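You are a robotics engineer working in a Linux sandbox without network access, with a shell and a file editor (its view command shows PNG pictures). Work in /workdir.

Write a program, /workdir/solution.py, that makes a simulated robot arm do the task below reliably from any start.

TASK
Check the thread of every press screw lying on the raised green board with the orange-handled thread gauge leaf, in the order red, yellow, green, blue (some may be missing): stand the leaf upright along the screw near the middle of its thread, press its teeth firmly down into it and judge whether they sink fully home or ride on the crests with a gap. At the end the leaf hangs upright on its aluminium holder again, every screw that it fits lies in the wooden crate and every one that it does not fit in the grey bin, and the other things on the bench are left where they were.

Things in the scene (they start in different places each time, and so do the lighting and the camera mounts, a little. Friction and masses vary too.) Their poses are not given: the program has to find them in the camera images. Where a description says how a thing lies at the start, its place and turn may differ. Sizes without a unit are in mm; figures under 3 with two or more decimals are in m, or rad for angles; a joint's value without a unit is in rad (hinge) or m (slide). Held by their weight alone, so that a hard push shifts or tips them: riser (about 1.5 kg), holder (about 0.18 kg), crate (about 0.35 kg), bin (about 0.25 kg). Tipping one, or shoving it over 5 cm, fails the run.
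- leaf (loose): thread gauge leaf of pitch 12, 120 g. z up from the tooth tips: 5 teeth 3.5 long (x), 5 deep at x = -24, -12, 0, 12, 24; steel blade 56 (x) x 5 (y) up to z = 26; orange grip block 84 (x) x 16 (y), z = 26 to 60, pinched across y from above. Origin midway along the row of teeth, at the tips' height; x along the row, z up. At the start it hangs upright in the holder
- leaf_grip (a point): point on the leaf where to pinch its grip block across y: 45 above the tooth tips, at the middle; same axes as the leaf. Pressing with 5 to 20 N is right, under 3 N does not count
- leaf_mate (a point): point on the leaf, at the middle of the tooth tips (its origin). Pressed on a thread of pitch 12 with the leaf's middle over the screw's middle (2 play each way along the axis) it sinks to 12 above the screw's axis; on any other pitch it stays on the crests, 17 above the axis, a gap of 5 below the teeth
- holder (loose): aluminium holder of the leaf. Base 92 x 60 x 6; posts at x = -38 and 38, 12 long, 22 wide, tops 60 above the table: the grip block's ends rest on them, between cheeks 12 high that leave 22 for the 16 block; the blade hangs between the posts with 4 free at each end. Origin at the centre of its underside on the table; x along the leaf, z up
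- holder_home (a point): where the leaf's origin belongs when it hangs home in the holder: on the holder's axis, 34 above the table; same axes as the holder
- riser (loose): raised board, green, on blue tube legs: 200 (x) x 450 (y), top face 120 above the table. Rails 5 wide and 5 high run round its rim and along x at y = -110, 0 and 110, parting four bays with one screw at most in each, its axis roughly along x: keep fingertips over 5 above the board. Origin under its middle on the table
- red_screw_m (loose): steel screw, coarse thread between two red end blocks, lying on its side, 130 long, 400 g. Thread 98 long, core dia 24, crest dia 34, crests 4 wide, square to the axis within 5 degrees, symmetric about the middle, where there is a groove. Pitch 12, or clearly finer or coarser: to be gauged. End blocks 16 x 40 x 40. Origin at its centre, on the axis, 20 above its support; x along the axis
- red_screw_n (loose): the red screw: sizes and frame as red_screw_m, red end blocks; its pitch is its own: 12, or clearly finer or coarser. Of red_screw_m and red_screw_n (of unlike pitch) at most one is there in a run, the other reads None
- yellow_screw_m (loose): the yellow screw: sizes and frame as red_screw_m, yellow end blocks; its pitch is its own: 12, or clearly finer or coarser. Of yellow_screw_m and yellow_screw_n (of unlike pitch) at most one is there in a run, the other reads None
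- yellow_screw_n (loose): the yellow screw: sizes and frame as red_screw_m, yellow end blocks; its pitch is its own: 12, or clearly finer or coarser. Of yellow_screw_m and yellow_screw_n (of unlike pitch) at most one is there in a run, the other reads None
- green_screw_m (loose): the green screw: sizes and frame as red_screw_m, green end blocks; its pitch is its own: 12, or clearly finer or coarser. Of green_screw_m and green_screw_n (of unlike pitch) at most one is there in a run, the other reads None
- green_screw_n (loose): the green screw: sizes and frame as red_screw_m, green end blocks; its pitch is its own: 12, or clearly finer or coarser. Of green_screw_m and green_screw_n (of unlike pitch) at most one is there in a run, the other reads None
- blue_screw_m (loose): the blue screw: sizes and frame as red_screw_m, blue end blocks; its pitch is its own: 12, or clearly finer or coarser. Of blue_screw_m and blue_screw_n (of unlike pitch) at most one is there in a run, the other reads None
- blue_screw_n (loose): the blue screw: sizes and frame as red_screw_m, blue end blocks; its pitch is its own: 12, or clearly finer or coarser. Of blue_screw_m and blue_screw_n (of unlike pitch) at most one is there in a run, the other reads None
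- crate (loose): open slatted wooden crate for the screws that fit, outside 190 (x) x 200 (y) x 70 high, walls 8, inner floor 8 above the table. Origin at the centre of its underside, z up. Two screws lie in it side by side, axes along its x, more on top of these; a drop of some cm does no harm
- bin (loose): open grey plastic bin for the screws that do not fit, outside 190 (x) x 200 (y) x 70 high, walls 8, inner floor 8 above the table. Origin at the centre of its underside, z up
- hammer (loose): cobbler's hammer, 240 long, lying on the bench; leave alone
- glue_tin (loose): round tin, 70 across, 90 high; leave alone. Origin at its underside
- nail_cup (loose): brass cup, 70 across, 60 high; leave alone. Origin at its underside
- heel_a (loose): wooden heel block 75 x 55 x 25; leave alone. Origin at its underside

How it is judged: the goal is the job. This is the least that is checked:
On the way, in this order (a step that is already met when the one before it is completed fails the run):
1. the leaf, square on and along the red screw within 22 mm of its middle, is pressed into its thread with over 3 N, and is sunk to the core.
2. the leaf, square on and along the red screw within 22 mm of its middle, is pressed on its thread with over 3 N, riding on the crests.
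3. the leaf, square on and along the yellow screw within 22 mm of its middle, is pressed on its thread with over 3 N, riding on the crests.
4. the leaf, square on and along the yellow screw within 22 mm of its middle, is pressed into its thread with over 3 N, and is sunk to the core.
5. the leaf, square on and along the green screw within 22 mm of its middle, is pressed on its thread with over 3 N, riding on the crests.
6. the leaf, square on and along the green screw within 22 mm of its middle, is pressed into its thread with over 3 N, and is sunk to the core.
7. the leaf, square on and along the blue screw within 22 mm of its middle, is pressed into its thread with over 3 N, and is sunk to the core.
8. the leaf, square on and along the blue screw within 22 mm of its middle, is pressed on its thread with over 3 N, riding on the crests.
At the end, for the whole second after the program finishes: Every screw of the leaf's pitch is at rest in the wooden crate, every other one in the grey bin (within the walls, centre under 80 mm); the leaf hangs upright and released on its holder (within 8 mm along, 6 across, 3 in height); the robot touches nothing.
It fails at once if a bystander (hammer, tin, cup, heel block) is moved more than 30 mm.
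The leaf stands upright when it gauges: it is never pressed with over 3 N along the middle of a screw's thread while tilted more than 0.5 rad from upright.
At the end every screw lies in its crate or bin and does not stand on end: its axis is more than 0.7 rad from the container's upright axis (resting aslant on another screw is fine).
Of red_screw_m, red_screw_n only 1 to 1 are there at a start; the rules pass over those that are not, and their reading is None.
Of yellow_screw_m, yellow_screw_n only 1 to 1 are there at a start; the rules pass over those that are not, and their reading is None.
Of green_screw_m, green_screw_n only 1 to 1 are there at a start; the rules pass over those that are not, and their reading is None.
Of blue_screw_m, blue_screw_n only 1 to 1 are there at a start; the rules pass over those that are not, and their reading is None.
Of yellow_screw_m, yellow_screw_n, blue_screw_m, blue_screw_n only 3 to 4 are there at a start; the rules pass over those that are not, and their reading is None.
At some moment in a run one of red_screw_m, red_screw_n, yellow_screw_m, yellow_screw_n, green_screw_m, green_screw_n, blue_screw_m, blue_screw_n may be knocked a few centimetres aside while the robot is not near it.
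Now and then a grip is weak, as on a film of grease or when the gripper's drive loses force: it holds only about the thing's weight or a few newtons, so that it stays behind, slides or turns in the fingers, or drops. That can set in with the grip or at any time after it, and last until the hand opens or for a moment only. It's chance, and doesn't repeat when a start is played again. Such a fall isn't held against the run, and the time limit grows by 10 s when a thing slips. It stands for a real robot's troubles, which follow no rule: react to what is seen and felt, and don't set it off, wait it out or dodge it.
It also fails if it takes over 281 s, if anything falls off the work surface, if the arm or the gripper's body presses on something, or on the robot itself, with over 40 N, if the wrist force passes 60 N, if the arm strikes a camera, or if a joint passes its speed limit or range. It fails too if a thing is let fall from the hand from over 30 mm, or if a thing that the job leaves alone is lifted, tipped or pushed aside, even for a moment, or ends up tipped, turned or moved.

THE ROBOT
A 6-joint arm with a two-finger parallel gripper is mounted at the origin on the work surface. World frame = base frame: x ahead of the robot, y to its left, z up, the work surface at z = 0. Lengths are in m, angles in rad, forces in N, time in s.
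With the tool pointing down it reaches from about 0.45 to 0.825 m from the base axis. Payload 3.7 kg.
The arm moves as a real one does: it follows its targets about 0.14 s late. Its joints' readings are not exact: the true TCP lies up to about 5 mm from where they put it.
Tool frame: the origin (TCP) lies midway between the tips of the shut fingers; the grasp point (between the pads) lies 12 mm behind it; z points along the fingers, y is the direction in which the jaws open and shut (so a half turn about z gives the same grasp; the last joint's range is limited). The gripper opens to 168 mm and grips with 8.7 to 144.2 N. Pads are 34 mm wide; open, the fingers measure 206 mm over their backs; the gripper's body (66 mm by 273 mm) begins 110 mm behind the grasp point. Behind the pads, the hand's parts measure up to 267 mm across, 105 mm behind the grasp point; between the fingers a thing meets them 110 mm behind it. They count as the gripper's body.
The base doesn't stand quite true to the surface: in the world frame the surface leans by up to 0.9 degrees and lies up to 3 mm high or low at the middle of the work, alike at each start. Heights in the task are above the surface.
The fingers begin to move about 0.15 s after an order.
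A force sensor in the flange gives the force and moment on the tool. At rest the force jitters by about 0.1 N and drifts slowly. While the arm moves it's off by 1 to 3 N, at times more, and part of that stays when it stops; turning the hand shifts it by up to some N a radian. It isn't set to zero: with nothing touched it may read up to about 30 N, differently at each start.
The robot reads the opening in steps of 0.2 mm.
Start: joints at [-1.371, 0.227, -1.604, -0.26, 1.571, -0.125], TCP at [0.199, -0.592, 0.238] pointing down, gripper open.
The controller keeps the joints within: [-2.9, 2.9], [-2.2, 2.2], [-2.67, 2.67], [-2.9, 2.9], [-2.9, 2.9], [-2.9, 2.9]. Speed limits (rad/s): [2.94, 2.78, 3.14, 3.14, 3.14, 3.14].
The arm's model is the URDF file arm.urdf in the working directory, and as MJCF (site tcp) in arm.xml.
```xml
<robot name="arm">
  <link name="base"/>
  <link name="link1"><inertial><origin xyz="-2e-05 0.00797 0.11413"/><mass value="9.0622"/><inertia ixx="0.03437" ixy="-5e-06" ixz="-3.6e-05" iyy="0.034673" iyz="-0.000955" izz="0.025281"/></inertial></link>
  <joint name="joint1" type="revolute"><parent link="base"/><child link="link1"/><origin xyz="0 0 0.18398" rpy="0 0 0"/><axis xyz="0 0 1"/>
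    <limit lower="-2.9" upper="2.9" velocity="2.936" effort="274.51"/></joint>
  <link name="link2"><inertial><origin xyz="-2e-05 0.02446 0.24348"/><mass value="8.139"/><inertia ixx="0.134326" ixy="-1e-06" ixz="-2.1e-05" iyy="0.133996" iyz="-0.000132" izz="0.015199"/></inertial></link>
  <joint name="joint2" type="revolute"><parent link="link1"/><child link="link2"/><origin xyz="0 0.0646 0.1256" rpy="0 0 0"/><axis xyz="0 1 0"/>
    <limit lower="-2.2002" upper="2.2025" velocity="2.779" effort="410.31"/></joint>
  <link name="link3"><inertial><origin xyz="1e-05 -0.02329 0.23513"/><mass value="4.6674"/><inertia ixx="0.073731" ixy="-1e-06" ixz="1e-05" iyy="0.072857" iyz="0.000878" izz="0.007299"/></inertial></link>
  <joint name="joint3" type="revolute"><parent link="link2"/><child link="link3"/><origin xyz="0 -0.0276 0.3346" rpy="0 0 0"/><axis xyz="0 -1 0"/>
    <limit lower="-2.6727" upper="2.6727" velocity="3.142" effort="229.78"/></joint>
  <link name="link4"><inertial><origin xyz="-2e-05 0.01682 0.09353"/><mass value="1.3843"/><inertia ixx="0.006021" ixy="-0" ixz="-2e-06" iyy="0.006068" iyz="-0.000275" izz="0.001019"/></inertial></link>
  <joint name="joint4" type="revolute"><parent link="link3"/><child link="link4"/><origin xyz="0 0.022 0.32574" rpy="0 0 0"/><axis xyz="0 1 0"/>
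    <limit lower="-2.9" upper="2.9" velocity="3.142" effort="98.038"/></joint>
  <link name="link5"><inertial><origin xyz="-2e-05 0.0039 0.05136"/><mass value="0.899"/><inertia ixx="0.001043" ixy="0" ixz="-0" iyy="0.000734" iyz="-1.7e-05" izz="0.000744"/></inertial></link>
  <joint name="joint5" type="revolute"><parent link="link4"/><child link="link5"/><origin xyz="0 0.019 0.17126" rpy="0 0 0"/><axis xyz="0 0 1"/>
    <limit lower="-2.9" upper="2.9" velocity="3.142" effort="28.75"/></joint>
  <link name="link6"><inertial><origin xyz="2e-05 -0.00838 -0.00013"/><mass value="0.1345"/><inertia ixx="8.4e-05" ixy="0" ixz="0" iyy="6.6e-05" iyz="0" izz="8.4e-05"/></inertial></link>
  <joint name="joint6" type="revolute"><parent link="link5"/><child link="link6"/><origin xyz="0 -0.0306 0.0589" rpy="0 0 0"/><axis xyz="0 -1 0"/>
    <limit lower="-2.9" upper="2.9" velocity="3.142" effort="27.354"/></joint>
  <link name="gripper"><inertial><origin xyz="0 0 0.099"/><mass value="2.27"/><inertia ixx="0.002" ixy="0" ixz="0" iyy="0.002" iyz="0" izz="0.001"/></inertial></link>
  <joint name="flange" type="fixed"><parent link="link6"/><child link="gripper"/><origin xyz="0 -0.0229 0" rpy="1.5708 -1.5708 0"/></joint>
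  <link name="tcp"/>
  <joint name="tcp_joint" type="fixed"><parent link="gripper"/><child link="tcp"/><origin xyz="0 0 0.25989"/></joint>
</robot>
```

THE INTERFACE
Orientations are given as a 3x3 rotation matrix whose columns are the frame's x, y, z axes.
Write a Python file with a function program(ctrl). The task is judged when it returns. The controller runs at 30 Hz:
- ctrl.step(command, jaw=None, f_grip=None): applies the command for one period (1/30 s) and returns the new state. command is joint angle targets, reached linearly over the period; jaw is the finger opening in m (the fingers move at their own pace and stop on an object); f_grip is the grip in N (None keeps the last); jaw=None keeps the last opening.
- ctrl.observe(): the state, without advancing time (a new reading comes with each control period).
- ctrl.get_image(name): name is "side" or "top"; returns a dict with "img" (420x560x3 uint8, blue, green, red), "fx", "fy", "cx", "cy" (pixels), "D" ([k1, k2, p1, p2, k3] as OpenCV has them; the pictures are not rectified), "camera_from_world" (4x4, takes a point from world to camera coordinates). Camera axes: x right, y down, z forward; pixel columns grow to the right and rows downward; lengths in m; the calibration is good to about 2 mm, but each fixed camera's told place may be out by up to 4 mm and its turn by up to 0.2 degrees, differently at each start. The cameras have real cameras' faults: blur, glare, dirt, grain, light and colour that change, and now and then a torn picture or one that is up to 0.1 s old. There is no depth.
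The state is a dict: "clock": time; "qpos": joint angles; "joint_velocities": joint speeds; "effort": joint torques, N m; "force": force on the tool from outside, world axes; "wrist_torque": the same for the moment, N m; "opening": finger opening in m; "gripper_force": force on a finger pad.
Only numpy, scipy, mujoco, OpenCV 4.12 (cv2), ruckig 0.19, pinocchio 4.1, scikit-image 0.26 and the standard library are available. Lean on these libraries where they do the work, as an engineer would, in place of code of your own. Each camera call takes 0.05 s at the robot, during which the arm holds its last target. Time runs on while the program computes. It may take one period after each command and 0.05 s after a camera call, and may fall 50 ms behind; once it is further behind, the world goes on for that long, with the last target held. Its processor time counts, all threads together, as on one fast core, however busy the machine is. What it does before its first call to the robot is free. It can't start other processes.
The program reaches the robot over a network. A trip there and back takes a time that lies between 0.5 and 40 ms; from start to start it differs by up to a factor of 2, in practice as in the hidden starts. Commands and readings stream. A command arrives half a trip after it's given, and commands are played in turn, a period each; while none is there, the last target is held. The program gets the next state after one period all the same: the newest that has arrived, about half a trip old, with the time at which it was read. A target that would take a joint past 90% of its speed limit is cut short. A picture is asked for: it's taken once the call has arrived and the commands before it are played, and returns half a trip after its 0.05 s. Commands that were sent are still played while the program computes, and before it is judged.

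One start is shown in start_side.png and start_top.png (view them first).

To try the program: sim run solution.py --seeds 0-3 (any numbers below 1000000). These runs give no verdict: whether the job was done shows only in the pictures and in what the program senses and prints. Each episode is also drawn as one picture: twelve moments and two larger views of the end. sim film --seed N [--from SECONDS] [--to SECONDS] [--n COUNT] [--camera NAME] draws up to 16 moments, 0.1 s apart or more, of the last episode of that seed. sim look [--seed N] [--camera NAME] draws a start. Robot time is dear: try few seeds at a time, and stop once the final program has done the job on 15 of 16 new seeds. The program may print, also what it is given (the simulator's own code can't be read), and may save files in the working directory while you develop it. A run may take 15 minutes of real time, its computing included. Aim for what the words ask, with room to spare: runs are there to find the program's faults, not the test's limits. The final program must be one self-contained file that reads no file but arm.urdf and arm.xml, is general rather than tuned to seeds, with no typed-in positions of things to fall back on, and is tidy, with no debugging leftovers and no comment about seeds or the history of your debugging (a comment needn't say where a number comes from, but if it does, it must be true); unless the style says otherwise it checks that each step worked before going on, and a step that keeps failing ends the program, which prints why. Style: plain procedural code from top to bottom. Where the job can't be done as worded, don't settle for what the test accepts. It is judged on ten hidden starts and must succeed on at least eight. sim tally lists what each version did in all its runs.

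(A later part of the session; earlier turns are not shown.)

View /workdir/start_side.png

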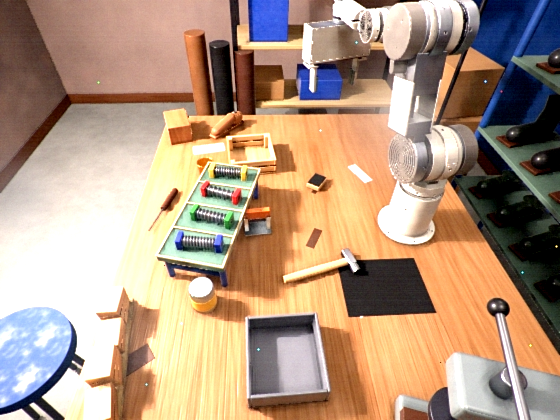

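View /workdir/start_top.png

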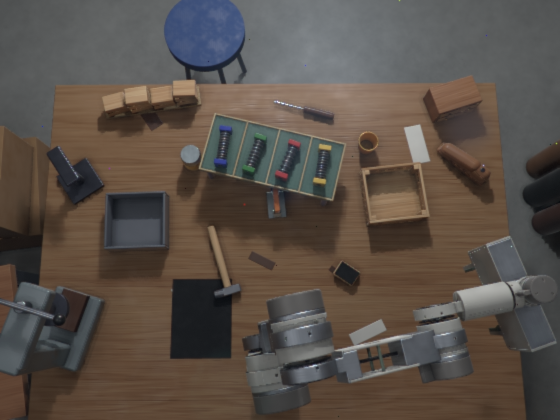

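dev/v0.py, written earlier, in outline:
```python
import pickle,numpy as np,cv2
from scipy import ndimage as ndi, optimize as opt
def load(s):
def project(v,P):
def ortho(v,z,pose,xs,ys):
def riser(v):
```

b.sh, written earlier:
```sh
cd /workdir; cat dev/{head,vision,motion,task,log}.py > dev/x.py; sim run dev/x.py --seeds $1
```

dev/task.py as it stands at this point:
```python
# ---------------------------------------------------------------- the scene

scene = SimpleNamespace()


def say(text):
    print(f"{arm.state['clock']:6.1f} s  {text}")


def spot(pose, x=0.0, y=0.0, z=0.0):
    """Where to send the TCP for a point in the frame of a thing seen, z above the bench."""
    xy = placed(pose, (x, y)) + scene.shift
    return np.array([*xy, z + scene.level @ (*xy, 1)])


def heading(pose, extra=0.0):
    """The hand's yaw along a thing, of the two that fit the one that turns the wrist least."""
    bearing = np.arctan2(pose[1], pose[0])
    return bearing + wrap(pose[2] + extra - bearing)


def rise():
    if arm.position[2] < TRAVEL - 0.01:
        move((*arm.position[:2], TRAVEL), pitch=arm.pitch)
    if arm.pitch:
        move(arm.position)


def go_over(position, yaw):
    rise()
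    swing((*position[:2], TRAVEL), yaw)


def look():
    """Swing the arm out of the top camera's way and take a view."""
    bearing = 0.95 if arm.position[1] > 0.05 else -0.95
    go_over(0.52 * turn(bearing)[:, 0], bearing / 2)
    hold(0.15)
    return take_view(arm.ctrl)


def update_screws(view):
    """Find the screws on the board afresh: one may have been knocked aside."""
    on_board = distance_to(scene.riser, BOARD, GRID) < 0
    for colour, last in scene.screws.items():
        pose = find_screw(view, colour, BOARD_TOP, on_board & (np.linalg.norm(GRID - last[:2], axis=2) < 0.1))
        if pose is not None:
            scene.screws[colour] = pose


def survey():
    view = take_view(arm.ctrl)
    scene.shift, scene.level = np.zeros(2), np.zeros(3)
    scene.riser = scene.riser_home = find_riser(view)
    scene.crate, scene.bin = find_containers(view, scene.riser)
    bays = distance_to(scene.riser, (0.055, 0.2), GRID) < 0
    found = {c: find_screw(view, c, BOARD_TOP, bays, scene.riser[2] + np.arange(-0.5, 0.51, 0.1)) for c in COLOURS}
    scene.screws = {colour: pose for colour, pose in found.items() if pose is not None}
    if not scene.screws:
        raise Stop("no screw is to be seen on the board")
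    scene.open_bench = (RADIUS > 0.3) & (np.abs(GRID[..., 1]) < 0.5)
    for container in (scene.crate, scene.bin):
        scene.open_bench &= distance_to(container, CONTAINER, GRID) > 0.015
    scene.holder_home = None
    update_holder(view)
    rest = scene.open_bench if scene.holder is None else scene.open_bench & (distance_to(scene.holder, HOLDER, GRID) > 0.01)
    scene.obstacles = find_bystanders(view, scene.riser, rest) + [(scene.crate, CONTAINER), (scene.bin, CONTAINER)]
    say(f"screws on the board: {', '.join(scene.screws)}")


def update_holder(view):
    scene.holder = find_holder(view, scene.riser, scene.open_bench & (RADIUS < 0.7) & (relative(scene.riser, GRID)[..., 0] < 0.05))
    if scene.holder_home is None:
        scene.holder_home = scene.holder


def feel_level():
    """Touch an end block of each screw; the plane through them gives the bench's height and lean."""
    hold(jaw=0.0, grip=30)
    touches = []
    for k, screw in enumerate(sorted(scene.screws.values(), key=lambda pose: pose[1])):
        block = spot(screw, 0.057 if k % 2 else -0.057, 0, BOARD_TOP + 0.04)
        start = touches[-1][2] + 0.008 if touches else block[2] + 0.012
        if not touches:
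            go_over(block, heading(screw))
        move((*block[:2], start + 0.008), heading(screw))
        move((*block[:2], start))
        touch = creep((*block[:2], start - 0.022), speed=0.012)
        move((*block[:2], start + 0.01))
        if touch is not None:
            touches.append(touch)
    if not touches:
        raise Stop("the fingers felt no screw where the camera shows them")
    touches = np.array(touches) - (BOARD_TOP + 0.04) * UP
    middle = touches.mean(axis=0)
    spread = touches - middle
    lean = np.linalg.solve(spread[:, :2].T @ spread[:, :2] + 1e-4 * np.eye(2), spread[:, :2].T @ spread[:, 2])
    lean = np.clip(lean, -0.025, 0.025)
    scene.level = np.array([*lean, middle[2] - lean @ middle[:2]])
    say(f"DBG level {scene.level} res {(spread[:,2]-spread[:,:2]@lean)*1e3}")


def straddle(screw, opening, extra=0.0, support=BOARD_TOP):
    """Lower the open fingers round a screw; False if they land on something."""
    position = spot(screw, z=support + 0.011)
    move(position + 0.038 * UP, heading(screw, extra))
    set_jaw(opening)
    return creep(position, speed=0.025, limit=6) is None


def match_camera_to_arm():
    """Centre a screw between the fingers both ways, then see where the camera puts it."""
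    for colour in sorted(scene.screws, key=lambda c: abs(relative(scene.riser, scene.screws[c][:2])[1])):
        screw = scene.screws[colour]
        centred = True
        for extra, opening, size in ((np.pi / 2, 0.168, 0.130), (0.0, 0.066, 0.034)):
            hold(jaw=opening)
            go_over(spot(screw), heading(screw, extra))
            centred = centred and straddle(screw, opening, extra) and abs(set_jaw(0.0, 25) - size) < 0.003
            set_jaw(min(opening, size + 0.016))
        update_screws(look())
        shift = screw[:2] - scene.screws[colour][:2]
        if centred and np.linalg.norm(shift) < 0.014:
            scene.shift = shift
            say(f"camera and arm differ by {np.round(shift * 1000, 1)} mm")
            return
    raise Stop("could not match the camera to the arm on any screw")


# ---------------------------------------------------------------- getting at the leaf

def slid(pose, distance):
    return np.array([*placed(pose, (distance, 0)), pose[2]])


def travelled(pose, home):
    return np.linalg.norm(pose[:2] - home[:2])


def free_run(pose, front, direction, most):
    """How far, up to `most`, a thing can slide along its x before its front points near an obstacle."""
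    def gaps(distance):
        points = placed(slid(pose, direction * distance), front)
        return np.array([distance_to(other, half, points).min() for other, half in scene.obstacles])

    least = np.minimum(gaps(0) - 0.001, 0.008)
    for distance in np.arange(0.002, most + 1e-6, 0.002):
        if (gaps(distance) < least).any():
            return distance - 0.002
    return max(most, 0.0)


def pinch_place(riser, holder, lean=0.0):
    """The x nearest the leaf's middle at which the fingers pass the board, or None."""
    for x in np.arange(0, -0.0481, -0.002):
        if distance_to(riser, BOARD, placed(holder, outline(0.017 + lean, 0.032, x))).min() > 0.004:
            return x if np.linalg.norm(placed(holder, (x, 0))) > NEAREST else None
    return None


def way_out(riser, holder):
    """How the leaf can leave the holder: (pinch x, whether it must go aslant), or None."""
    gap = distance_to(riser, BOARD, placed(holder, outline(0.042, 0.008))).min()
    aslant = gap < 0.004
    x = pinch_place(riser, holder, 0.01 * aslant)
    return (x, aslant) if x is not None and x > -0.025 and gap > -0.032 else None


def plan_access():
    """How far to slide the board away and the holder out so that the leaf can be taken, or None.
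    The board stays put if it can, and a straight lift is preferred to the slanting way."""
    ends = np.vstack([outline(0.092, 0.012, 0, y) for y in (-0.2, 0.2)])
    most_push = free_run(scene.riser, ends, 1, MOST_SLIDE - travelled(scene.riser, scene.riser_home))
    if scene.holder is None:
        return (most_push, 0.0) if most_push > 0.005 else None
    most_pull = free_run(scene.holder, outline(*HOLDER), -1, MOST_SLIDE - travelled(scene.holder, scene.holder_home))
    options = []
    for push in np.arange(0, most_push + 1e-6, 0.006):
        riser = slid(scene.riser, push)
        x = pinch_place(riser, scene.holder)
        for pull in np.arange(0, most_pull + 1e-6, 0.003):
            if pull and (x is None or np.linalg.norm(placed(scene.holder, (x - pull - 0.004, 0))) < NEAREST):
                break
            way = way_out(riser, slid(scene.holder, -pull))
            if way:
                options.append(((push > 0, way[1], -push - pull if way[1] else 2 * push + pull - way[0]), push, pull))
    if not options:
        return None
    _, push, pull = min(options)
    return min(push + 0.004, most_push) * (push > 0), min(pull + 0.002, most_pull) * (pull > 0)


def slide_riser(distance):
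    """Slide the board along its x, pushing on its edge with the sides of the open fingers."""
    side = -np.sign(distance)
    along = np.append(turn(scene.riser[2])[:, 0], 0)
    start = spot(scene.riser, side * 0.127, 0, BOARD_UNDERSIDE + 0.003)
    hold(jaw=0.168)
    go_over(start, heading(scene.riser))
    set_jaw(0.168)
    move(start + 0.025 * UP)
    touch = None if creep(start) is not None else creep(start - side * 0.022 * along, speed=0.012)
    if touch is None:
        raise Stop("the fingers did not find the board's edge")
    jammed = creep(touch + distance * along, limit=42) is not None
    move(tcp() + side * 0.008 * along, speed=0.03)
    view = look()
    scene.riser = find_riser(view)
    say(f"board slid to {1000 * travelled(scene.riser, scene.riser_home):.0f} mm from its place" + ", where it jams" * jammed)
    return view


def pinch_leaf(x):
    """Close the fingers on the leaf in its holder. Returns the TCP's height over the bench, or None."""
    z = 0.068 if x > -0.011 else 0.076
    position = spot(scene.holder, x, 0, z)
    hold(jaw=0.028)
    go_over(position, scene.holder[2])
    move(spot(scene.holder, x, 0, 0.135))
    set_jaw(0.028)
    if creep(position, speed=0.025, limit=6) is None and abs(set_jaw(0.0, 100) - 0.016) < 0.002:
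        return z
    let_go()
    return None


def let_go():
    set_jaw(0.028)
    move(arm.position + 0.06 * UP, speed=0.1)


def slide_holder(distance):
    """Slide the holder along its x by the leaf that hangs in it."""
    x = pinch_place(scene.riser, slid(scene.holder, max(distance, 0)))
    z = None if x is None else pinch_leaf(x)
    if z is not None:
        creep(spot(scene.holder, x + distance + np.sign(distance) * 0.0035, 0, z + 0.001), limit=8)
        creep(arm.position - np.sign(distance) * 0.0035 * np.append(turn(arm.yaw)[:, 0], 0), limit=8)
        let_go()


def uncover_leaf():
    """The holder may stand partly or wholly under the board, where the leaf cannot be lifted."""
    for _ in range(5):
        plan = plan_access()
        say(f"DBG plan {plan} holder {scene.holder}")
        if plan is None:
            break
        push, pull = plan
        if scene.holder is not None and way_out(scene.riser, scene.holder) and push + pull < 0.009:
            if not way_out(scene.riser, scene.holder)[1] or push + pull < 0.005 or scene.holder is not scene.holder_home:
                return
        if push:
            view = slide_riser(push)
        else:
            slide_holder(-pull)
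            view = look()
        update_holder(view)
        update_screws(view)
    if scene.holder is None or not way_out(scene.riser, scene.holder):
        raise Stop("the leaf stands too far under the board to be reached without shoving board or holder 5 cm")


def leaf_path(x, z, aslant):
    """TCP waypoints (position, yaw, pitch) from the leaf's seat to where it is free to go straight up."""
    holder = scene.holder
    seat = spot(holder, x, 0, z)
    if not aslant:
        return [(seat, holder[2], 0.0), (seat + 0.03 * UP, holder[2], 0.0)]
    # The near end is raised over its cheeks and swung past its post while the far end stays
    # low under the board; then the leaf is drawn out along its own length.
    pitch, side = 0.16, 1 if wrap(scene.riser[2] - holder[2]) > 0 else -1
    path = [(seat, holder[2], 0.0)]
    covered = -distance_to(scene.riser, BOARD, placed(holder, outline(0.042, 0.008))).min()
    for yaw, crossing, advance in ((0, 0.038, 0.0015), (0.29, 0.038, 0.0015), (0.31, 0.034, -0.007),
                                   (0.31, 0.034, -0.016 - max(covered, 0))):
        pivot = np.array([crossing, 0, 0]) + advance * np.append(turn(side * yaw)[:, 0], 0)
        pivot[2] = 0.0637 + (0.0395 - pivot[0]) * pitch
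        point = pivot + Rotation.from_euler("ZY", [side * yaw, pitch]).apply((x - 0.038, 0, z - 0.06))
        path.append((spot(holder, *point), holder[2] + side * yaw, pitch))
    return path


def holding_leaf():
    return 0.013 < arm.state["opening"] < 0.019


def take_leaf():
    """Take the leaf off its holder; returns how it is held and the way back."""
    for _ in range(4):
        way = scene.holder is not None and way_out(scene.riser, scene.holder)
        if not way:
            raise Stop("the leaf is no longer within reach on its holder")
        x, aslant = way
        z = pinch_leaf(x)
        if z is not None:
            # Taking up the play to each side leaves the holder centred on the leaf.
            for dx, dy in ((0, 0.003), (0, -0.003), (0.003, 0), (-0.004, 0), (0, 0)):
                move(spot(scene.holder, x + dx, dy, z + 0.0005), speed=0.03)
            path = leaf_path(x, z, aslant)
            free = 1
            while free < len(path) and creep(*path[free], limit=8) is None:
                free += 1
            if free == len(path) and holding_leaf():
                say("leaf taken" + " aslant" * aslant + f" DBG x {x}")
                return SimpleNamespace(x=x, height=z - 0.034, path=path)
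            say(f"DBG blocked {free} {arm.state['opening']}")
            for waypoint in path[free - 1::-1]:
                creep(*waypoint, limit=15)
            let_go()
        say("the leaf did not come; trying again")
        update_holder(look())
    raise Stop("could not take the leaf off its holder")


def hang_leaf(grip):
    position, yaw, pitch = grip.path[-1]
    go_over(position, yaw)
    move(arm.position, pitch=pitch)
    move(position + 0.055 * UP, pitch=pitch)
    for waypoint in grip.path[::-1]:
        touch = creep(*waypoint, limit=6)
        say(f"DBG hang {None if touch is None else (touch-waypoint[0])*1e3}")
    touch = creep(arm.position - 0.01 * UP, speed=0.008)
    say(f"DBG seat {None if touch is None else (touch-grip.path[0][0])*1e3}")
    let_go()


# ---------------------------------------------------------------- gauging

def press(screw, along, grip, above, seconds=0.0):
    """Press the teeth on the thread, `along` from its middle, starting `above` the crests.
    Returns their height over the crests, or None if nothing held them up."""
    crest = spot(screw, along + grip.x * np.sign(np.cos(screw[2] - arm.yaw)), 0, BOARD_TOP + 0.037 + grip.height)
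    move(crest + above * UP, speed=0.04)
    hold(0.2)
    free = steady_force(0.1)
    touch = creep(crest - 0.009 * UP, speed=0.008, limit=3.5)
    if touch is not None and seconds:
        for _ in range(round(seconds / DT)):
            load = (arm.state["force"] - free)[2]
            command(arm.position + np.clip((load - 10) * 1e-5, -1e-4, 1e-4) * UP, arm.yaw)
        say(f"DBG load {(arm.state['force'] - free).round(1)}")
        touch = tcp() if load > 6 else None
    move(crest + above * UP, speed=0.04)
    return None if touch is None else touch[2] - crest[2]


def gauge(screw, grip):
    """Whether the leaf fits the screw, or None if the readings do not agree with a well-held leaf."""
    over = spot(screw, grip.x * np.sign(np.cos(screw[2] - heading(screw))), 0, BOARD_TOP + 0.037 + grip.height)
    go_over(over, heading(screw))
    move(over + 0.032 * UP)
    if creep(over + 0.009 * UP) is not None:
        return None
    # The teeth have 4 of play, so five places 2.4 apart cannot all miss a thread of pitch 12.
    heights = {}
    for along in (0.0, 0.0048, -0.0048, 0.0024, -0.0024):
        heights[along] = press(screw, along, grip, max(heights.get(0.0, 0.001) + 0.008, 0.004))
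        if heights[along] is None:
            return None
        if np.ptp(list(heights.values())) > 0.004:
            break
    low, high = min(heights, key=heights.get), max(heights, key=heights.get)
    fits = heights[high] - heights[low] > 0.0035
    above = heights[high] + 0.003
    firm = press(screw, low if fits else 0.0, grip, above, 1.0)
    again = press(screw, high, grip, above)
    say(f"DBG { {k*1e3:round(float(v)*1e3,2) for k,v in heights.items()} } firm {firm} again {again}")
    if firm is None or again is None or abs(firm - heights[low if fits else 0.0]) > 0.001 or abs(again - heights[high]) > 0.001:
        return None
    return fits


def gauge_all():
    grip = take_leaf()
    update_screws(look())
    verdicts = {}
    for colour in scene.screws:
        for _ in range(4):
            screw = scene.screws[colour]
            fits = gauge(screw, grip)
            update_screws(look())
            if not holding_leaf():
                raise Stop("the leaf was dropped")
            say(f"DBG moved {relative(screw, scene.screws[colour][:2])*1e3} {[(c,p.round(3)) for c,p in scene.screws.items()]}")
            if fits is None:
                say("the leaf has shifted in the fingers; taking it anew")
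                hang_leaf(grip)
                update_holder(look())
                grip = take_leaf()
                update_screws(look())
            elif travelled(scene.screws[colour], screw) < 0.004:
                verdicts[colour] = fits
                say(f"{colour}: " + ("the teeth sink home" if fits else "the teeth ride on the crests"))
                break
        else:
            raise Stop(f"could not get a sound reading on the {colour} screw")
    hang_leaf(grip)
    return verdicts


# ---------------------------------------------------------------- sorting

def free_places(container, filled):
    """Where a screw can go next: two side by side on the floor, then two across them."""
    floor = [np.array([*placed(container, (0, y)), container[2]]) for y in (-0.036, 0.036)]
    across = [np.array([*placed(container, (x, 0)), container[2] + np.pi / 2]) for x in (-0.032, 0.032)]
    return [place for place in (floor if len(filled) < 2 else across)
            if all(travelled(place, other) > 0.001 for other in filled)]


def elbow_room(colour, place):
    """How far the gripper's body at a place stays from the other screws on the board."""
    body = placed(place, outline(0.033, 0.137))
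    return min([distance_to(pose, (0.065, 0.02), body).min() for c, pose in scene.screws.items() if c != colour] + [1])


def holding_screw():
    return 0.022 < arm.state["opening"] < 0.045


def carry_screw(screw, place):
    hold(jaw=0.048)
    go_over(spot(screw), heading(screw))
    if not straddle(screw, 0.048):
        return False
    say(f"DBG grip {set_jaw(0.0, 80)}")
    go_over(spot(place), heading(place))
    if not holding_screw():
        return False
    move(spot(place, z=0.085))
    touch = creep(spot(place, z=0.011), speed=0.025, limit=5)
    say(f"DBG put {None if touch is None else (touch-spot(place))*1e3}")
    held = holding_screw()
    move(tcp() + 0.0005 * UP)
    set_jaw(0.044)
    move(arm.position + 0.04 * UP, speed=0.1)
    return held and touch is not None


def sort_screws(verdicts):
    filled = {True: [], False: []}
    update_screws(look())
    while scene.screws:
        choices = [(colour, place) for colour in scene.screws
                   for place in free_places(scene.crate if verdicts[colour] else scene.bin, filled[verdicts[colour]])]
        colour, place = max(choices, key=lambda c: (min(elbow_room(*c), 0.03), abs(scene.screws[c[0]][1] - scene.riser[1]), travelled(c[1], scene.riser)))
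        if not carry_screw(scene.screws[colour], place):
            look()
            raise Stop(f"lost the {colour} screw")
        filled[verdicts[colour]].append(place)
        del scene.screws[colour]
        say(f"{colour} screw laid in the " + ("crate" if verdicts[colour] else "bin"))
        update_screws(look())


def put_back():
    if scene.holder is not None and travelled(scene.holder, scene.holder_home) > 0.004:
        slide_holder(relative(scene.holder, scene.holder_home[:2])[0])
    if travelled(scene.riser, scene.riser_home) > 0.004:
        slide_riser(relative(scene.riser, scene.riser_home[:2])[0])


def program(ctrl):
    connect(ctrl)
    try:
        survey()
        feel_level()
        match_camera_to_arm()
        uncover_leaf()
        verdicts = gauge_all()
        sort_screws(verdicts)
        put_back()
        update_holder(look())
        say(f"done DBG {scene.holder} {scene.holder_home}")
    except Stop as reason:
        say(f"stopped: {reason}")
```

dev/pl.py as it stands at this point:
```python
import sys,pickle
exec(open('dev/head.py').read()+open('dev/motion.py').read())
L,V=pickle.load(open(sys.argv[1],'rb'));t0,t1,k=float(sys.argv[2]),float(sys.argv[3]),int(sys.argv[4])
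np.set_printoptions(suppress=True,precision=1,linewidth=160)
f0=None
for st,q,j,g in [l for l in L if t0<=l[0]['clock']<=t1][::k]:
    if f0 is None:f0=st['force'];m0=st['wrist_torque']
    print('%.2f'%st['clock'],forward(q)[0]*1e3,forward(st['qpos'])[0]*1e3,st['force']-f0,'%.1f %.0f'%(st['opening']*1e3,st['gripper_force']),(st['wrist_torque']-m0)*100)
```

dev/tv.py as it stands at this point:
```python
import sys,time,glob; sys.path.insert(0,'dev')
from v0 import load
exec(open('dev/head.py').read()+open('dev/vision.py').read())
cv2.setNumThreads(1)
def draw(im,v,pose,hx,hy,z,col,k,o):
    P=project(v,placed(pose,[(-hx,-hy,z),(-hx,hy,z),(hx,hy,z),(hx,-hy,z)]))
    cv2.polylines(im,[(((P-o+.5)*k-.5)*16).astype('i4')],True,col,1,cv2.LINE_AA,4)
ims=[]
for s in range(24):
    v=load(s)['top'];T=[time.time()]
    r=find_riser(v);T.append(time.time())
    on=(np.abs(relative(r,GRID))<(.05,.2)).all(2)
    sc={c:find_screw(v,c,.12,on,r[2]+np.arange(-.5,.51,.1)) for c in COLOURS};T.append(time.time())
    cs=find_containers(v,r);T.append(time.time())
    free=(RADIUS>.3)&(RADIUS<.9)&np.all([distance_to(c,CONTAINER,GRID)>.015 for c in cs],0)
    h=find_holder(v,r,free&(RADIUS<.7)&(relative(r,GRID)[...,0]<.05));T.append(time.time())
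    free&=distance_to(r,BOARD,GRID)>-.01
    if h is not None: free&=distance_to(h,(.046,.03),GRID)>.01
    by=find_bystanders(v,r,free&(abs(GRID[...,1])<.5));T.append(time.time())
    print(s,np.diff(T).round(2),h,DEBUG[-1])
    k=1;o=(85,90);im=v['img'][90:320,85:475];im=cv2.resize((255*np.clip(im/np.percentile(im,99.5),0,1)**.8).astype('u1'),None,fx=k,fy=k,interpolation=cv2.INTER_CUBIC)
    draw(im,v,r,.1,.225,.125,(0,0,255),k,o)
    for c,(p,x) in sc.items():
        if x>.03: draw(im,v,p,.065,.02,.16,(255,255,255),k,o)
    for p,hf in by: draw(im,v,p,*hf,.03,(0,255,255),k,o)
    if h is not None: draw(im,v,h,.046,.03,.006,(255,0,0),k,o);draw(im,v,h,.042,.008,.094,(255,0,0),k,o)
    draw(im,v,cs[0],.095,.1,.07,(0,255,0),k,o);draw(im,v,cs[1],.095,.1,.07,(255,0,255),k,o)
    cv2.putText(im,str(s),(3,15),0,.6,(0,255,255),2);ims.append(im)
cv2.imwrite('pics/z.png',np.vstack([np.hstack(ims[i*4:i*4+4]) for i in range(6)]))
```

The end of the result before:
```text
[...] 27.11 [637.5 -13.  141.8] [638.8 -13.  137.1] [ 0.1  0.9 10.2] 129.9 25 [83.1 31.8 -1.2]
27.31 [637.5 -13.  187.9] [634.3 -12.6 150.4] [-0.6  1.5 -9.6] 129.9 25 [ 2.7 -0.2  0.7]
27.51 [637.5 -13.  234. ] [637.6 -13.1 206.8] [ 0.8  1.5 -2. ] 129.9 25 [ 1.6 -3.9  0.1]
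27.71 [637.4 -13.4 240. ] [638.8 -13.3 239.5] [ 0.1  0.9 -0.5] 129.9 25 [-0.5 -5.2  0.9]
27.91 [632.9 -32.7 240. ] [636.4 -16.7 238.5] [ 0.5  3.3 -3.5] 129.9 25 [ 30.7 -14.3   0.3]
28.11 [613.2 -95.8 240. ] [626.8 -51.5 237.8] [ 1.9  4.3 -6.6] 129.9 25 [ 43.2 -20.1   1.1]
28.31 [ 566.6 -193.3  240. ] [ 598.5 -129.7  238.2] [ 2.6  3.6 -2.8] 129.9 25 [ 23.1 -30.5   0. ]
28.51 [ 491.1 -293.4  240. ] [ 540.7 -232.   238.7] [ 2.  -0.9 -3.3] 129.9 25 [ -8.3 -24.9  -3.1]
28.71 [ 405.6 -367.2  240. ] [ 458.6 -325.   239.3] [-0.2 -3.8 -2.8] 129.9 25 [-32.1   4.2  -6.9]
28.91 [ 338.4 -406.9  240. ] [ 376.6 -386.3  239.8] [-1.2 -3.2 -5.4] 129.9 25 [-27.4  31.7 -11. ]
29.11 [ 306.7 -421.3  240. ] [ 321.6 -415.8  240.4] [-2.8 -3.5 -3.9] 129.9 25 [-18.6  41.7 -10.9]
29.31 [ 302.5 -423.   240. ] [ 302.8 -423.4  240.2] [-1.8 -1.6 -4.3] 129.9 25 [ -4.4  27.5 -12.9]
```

```bash
cd /workdir; python - <<'E'
import re
s=open('dev/task.py').read()
s=s.replace('''def go_over(position, yaw):
    rise()
''','''def go_over(position, yaw, jaw=None):
    rise()
    hold(jaw=jaw)
''')
s,n=re.subn(r' +hold\(jaw=([\w.]+)\)\n( +go_over\(.*)\)\n',r'\2, \1)\n',s);print(n)
open('dev/task.py','w').write(s)
E
grep -n "go_over" dev/task.py; bash dev/b.sh 16
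```

```text
4
29:def go_over(position, yaw, jaw=None):
38:    go_over(0.52 * turn(bearing)[:, 0], bearing / 2)
86:            go_over(block, heading(screw))
118:            go_over(spot(screw), heading(screw, extra), opening)
198:    go_over(start, heading(scene.riser), 0.168)
216:    go_over(position, scene.holder[2], 0.028)
316:    go_over(position, yaw)
350:    go_over(over, heading(screw))
422:    go_over(spot(screw), heading(screw), 0.048)
426:    go_over(spot(place), heading(place))
seed 16: stopped at 41.28 s: the program stopped with an error, or used up its computing time (41.28 s, 3.21 s of it while the program computed)
  peaks (forces smoothed over 0.04 s; joint_speed as a share of its limit): {'wrist_N': 12.85, 'joint_speed': 0.57}
  printed:
    Traceback (most recent call last):
      File "/workdir/dev/x.py", line 927, in program
        try: _program(W())
             ~~~~~~~~^^^^^
      File "/workdir/dev/x.py", line 906, in program
        verdicts = gauge_all()
      File "/workdir/dev/x.py", line 811, in gauge_all
        grip = take_leaf()
      File "/workdir/dev/x.py", line 740, in take_leaf
        say("leaf taken" + " aslant" * aslant + f" DBG x {x}")
                           ~~~~~~~~~~^~~~~~~~
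    TypeError: can't multiply sequence by non-int of type 'numpy.bool'
       0.0 s  screws on the board: red, yellow, green, blue
      15.5 s  DBG level [-0.00681481 -0.00697515  0.00072584] res [-0.02757451  0.03373645  0.02582016 -0.0319821 ]
      30.3 s  camera and arm differ by [-0.4  8.6] mm
      30.3 s  DBG plan (np.float64(0.0), np.float64(0.0)) holder [0.44320204 0.11004262 0.13038907]
    log data/run_216999.pkl
seed 16 drawn, picture: /workdir/pics/film_31_16.png
1 run
```

```bash
cd /workdir; sed -i 's/aslant = gap < 0.004/aslant = bool(gap < 0.004)/' dev/task.py; bash dev/b.sh 16
```

```text
seed 16: ran (213.07 s, 10.01 s of it while the program computed)
  peaks (forces smoothed over 0.04 s; joint_speed as a share of its limit): {'wrist_N': 40.58, 'joint_speed': 0.58}
  printed:
       0.0 s  screws on the board: red, yellow, green, blue
      15.6 s  DBG level [-0.00679403 -0.00698408  0.00071289] res [-0.02625435  0.03212224  0.02485619 -0.03072408]
      30.4 s  camera and arm differ by [-0.7  8.7] mm
      30.4 s  DBG plan (np.float64(0.0), np.float64(0.0)) holder [0.44320204 0.11004262 0.13038907]
      41.3 s  leaf taken DBG x 0.0
      62.7 s  DBG load [-1.8 -0.2  8.7]
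      64.6 s  DBG {0.0: -0.76, 4.8: -0.82, -4.8: -0.85, 2.4: -0.78, -2.4: -0.86} firm -0.0008298690055927593 again -0.0007905360673770845
      66.5 s  DBG moved [-0.03577232 -0.22896465] [('red', array([0.625, 0.203, 0.248])), ('yellow', array([ 0.671, -0.125,  0.193])), ('green', array([ 0.638, -0.022,  0.283])), ('blue', array([0.625, 0.096, 0.074]))]
      66.5 s  red: the teeth ride on the crests
      86.5 s  DBG load [-2.   0.5  9. ]
      88.4 s  DBG {0.0: -0.72, 4.8: -0.75, -4.8: -0.74, 2.4: -0.72, -2.4: -0.76} firm -0.0007663708900655652 again -0.0007404932197152825
      90.5 s  DBG moved [ 0.12331405 -0.22195149] [('red', array([0.625, 0.203, 0.246])), ('yellow', array([ 0.671, -0.126,  0.199])), ('green', array([ 0.638, -0.022,  0.277])), ('blue', array([0.625, 0.096, 0.078]))]
      90.5 s  yellow: the teeth ride on the crests
     110.1 s  DBG load [-1.4 -0.2  8.8]
     112.0 s  DBG {0.0: -0.72, 4.8: -0.8, -4.8: -0.81, 2.4: -0.67, -2.4: -0.81} firm -0.0007757152924411093 again -0.0007081978544643541
     114.2 s  DBG moved [-0.05345487 -0.01711655] [('red', array([0.625, 0.203, 0.248])), ('yellow', array([ 0.671, -0.126,  0.195])), ('green', array([ 0.638, -0.022,  0.277])), ('blue', array([0.625, 0.096, 0.075]))]
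     114.2 s  green: the teeth ride on the crests
     134.1 s  DBG load [-2.1 -0.2  8.8]
     135.9 s  DBG {0.0: -0.68, 4.8: -0.73, -4.8: -0.67, 2.4: -0.64, -2.4: -0.68} firm -0.0007270383644469858 again -0.0006663753087330082
     137.9 s  DBG moved [-0.27438372 -0.05498747] [('red', array([0.625, 0.203, 0.246])), ('yellow', array([ 0.671, -0.125,  0.19 ])), ('green', array([ 0.638, -0.022,  0.278])), ('blue', array([0.624, 0.096, 0.079]))]
     137.9 s  blue: the teeth ride on the crests
     144.5 s  DBG hang None
     146.7 s  DBG hang None
     147.5 s  DBG seat [ 1.32072244  0.10822214 -0.36885837]
     157.4 s  DBG grip 0.032704
     163.4 s  DBG put [ 1.71089747 -1.7646435  18.64721125]
     164.4 s  yellow screw laid in the bin
     172.9 s  DBG grip 0.032032
     179.4 s  DBG put [ 2.10085778 -1.67972865 18.76098226]
     180.4 s  red screw laid in the bin
     188.2 s  DBG grip 0.032032
     192.9 s  DBG put [ 1.56228398 -1.59079397 58.24517864]
     194.0 s  green screw laid in the bin
     202.3 s  DBG grip 0.032704
     207.0 s  DBG put [ 1.40698962 -1.20227002 58.01240298]
     208.0 s  blue screw laid in the bin
     211.2 s  done DBG [0.44251364 0.11145546 0.13282971] [0.44320204 0.11004262 0.13038907]
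    log data/run_216999.pkl
seed 16 drawn, picture: /workdir/pics/film_32_16.png
1 run
```

View /workdir/pics/film_32_16.png

```bash
cd /workdir; cat > dev/pitch.py <<'E'
import sys; sys.path.insert(0,'dev')
from v0 import load
exec(open('dev/head.py').read()+open('dev/vision.py').read())
def pitches(v):
    v=dict(v,img=v['img'].astype('f4'))
    r=find_riser(v); on=distance_to(r,(.055,.2),GRID)<0; out={}
    for c in COLOURS:
        p=find_screw(v,c,.12,on,r[2]+np.arange(-.5,.51,.1))
        if p is None: continue
        xs=np.arange(-.045,.04,.001); P=np.arange(7.5,22,.1); S=0
        for y in (-.01,-.005,0,.005,.01):
            g=sample(v,np.log(v['img'].mean(2)+10),placed(p,np.c_[xs,xs*0+y,xs*0+.155])); g=(g-np.polyval(np.polyfit(xs,g,2),xs))*np.hanning(len(xs))**.5
            S=S+abs(np.exp(2j*np.pi*xs[None]*1e3/P[:,None])@g)**2
        out[c]=round(float(P[S.argmax()]),1)
    return out
if __name__=='__main__':
    for s in range(24): print(s,pitches(load(s)['top']))
E
python dev/pitch.py; sim tally | tail -3
```

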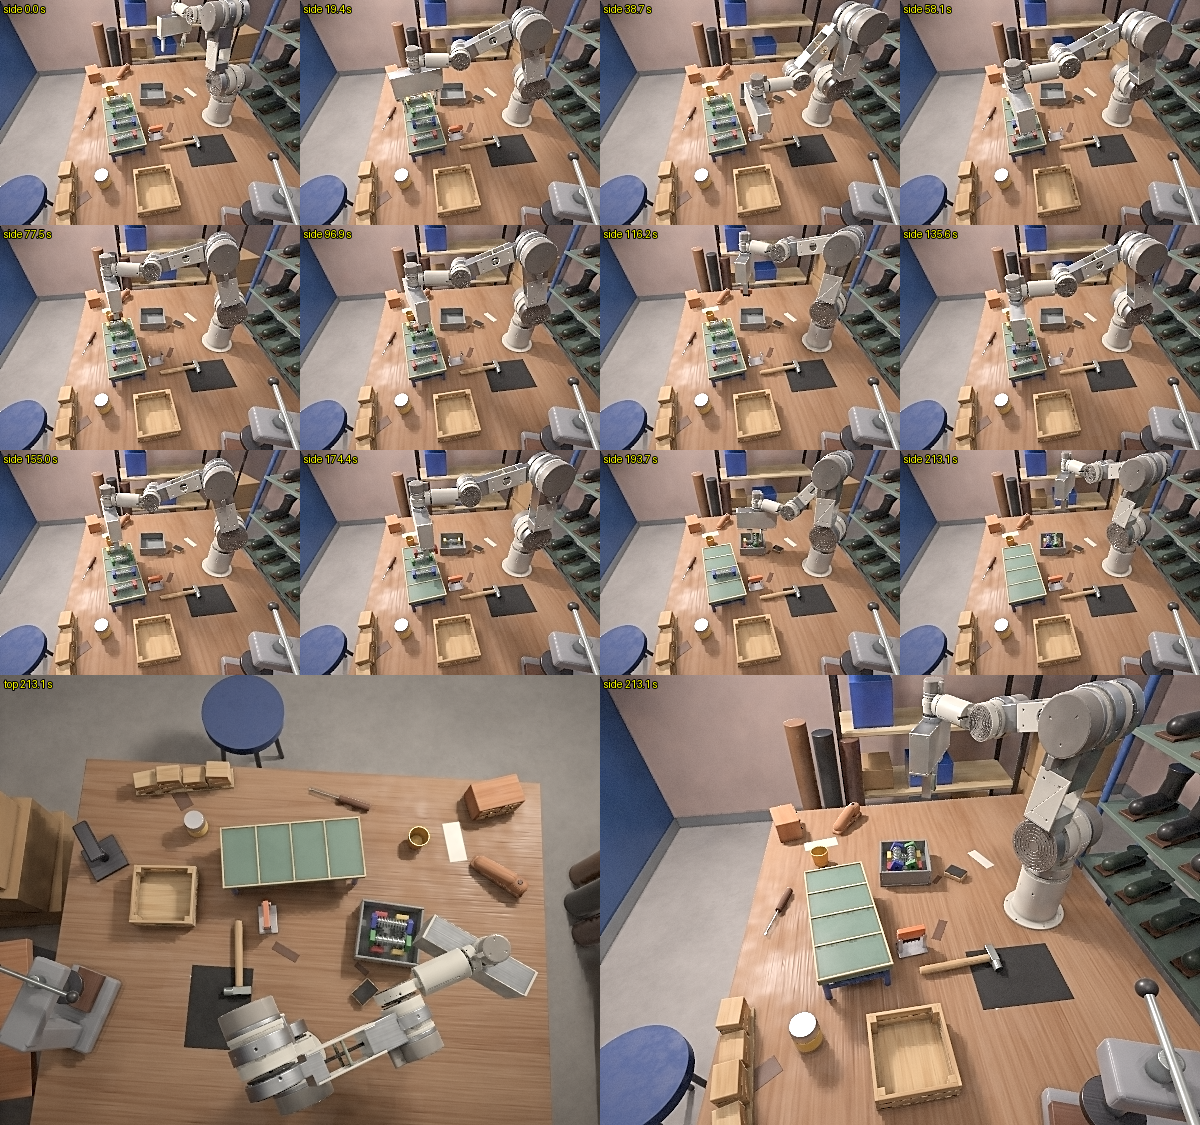

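```text
0 {'red': 16.1, 'yellow': 12.0, 'green': 12.0, 'blue': 9.0}
1 {'red': 11.9, 'yellow': 8.9, 'green': 12.0, 'blue': 12.0}
2 {'red': 16.4, 'yellow': 9.0, 'green': 12.0, 'blue': 12.1}
3 {'red': 12.0, 'yellow': 9.0, 'green': 12.0, 'blue': 12.0}
4 {'red': 16.2, 'green': 12.0, 'blue': 12.1}
5 {'red': 16.1, 'yellow': 11.9, 'green': 12.0, 'blue': 9.0}
6 {'red': 12.0, 'yellow': 9.0, 'green': 15.7, 'blue': 9.0}
7 {'red': 12.0, 'yellow': 9.0, 'green': 16.0, 'blue': 12.0}
8 {'red': 15.9, 'green': 12.0, 'blue': 9.0}
9 {'red': 16.0, 'yellow': 9.0, 'green': 11.9, 'blue': 11.9}
10 {'red': 12.0, 'green': 16.1, 'blue': 12.0}
11 {'red': 15.9, 'yellow': 9.0, 'green': 12.0, 'blue': 12.0}
12 {'red': 16.0, 'yellow': 9.0, 'green': 16.1}
13 {'red': 12.2, 'yellow': 12.0, 'green': 15.9, 'blue': 9.0}
14 {'red': 16.1, 'green': 12.0, 'blue': 12.1}
15 {'red': 15.9, 'green': 16.0, 'blue': 9.0}
16 {'red': 16.0, 'yellow': 9.0, 'green': 15.8, 'blue': 9.0}
17 {'red': 12.0, 'yellow': 9.0, 'green': 11.9, 'blue': 12.0}
18 {'red': 15.8, 'yellow': 12.0, 'green': 12.0, 'blue': 9.0}
19 {'red': 12.0, 'yellow': 9.0, 'green': 16.0, 'blue': 9.0}
20 {'red': 12.0, 'yellow': 12.1, 'green': 11.9, 'blue': 12.1}
21 {'red': 12.2, 'green': 16.2, 'blue': 9.0}
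22 {'red': 12.0, 'yellow': 9.0, 'green': 15.9, 'blue': 12.0}
23 {'red': 12.0, 'yellow': 12.0, 'green': 12.0, 'blue': 9.0}
version 6, dev/x.py: 1 runs, on seeds 16; peak wrist force 13 N, highest fall 0 mm, largest shift of a thing to be left alone 0 mm
version 7, dev/x.py: 1 runs, on seeds 16; peak wrist force 41 N, highest fall 2 mm, largest shift of a thing to be left alone 0 mm
The program as it stands hasn't run.
```

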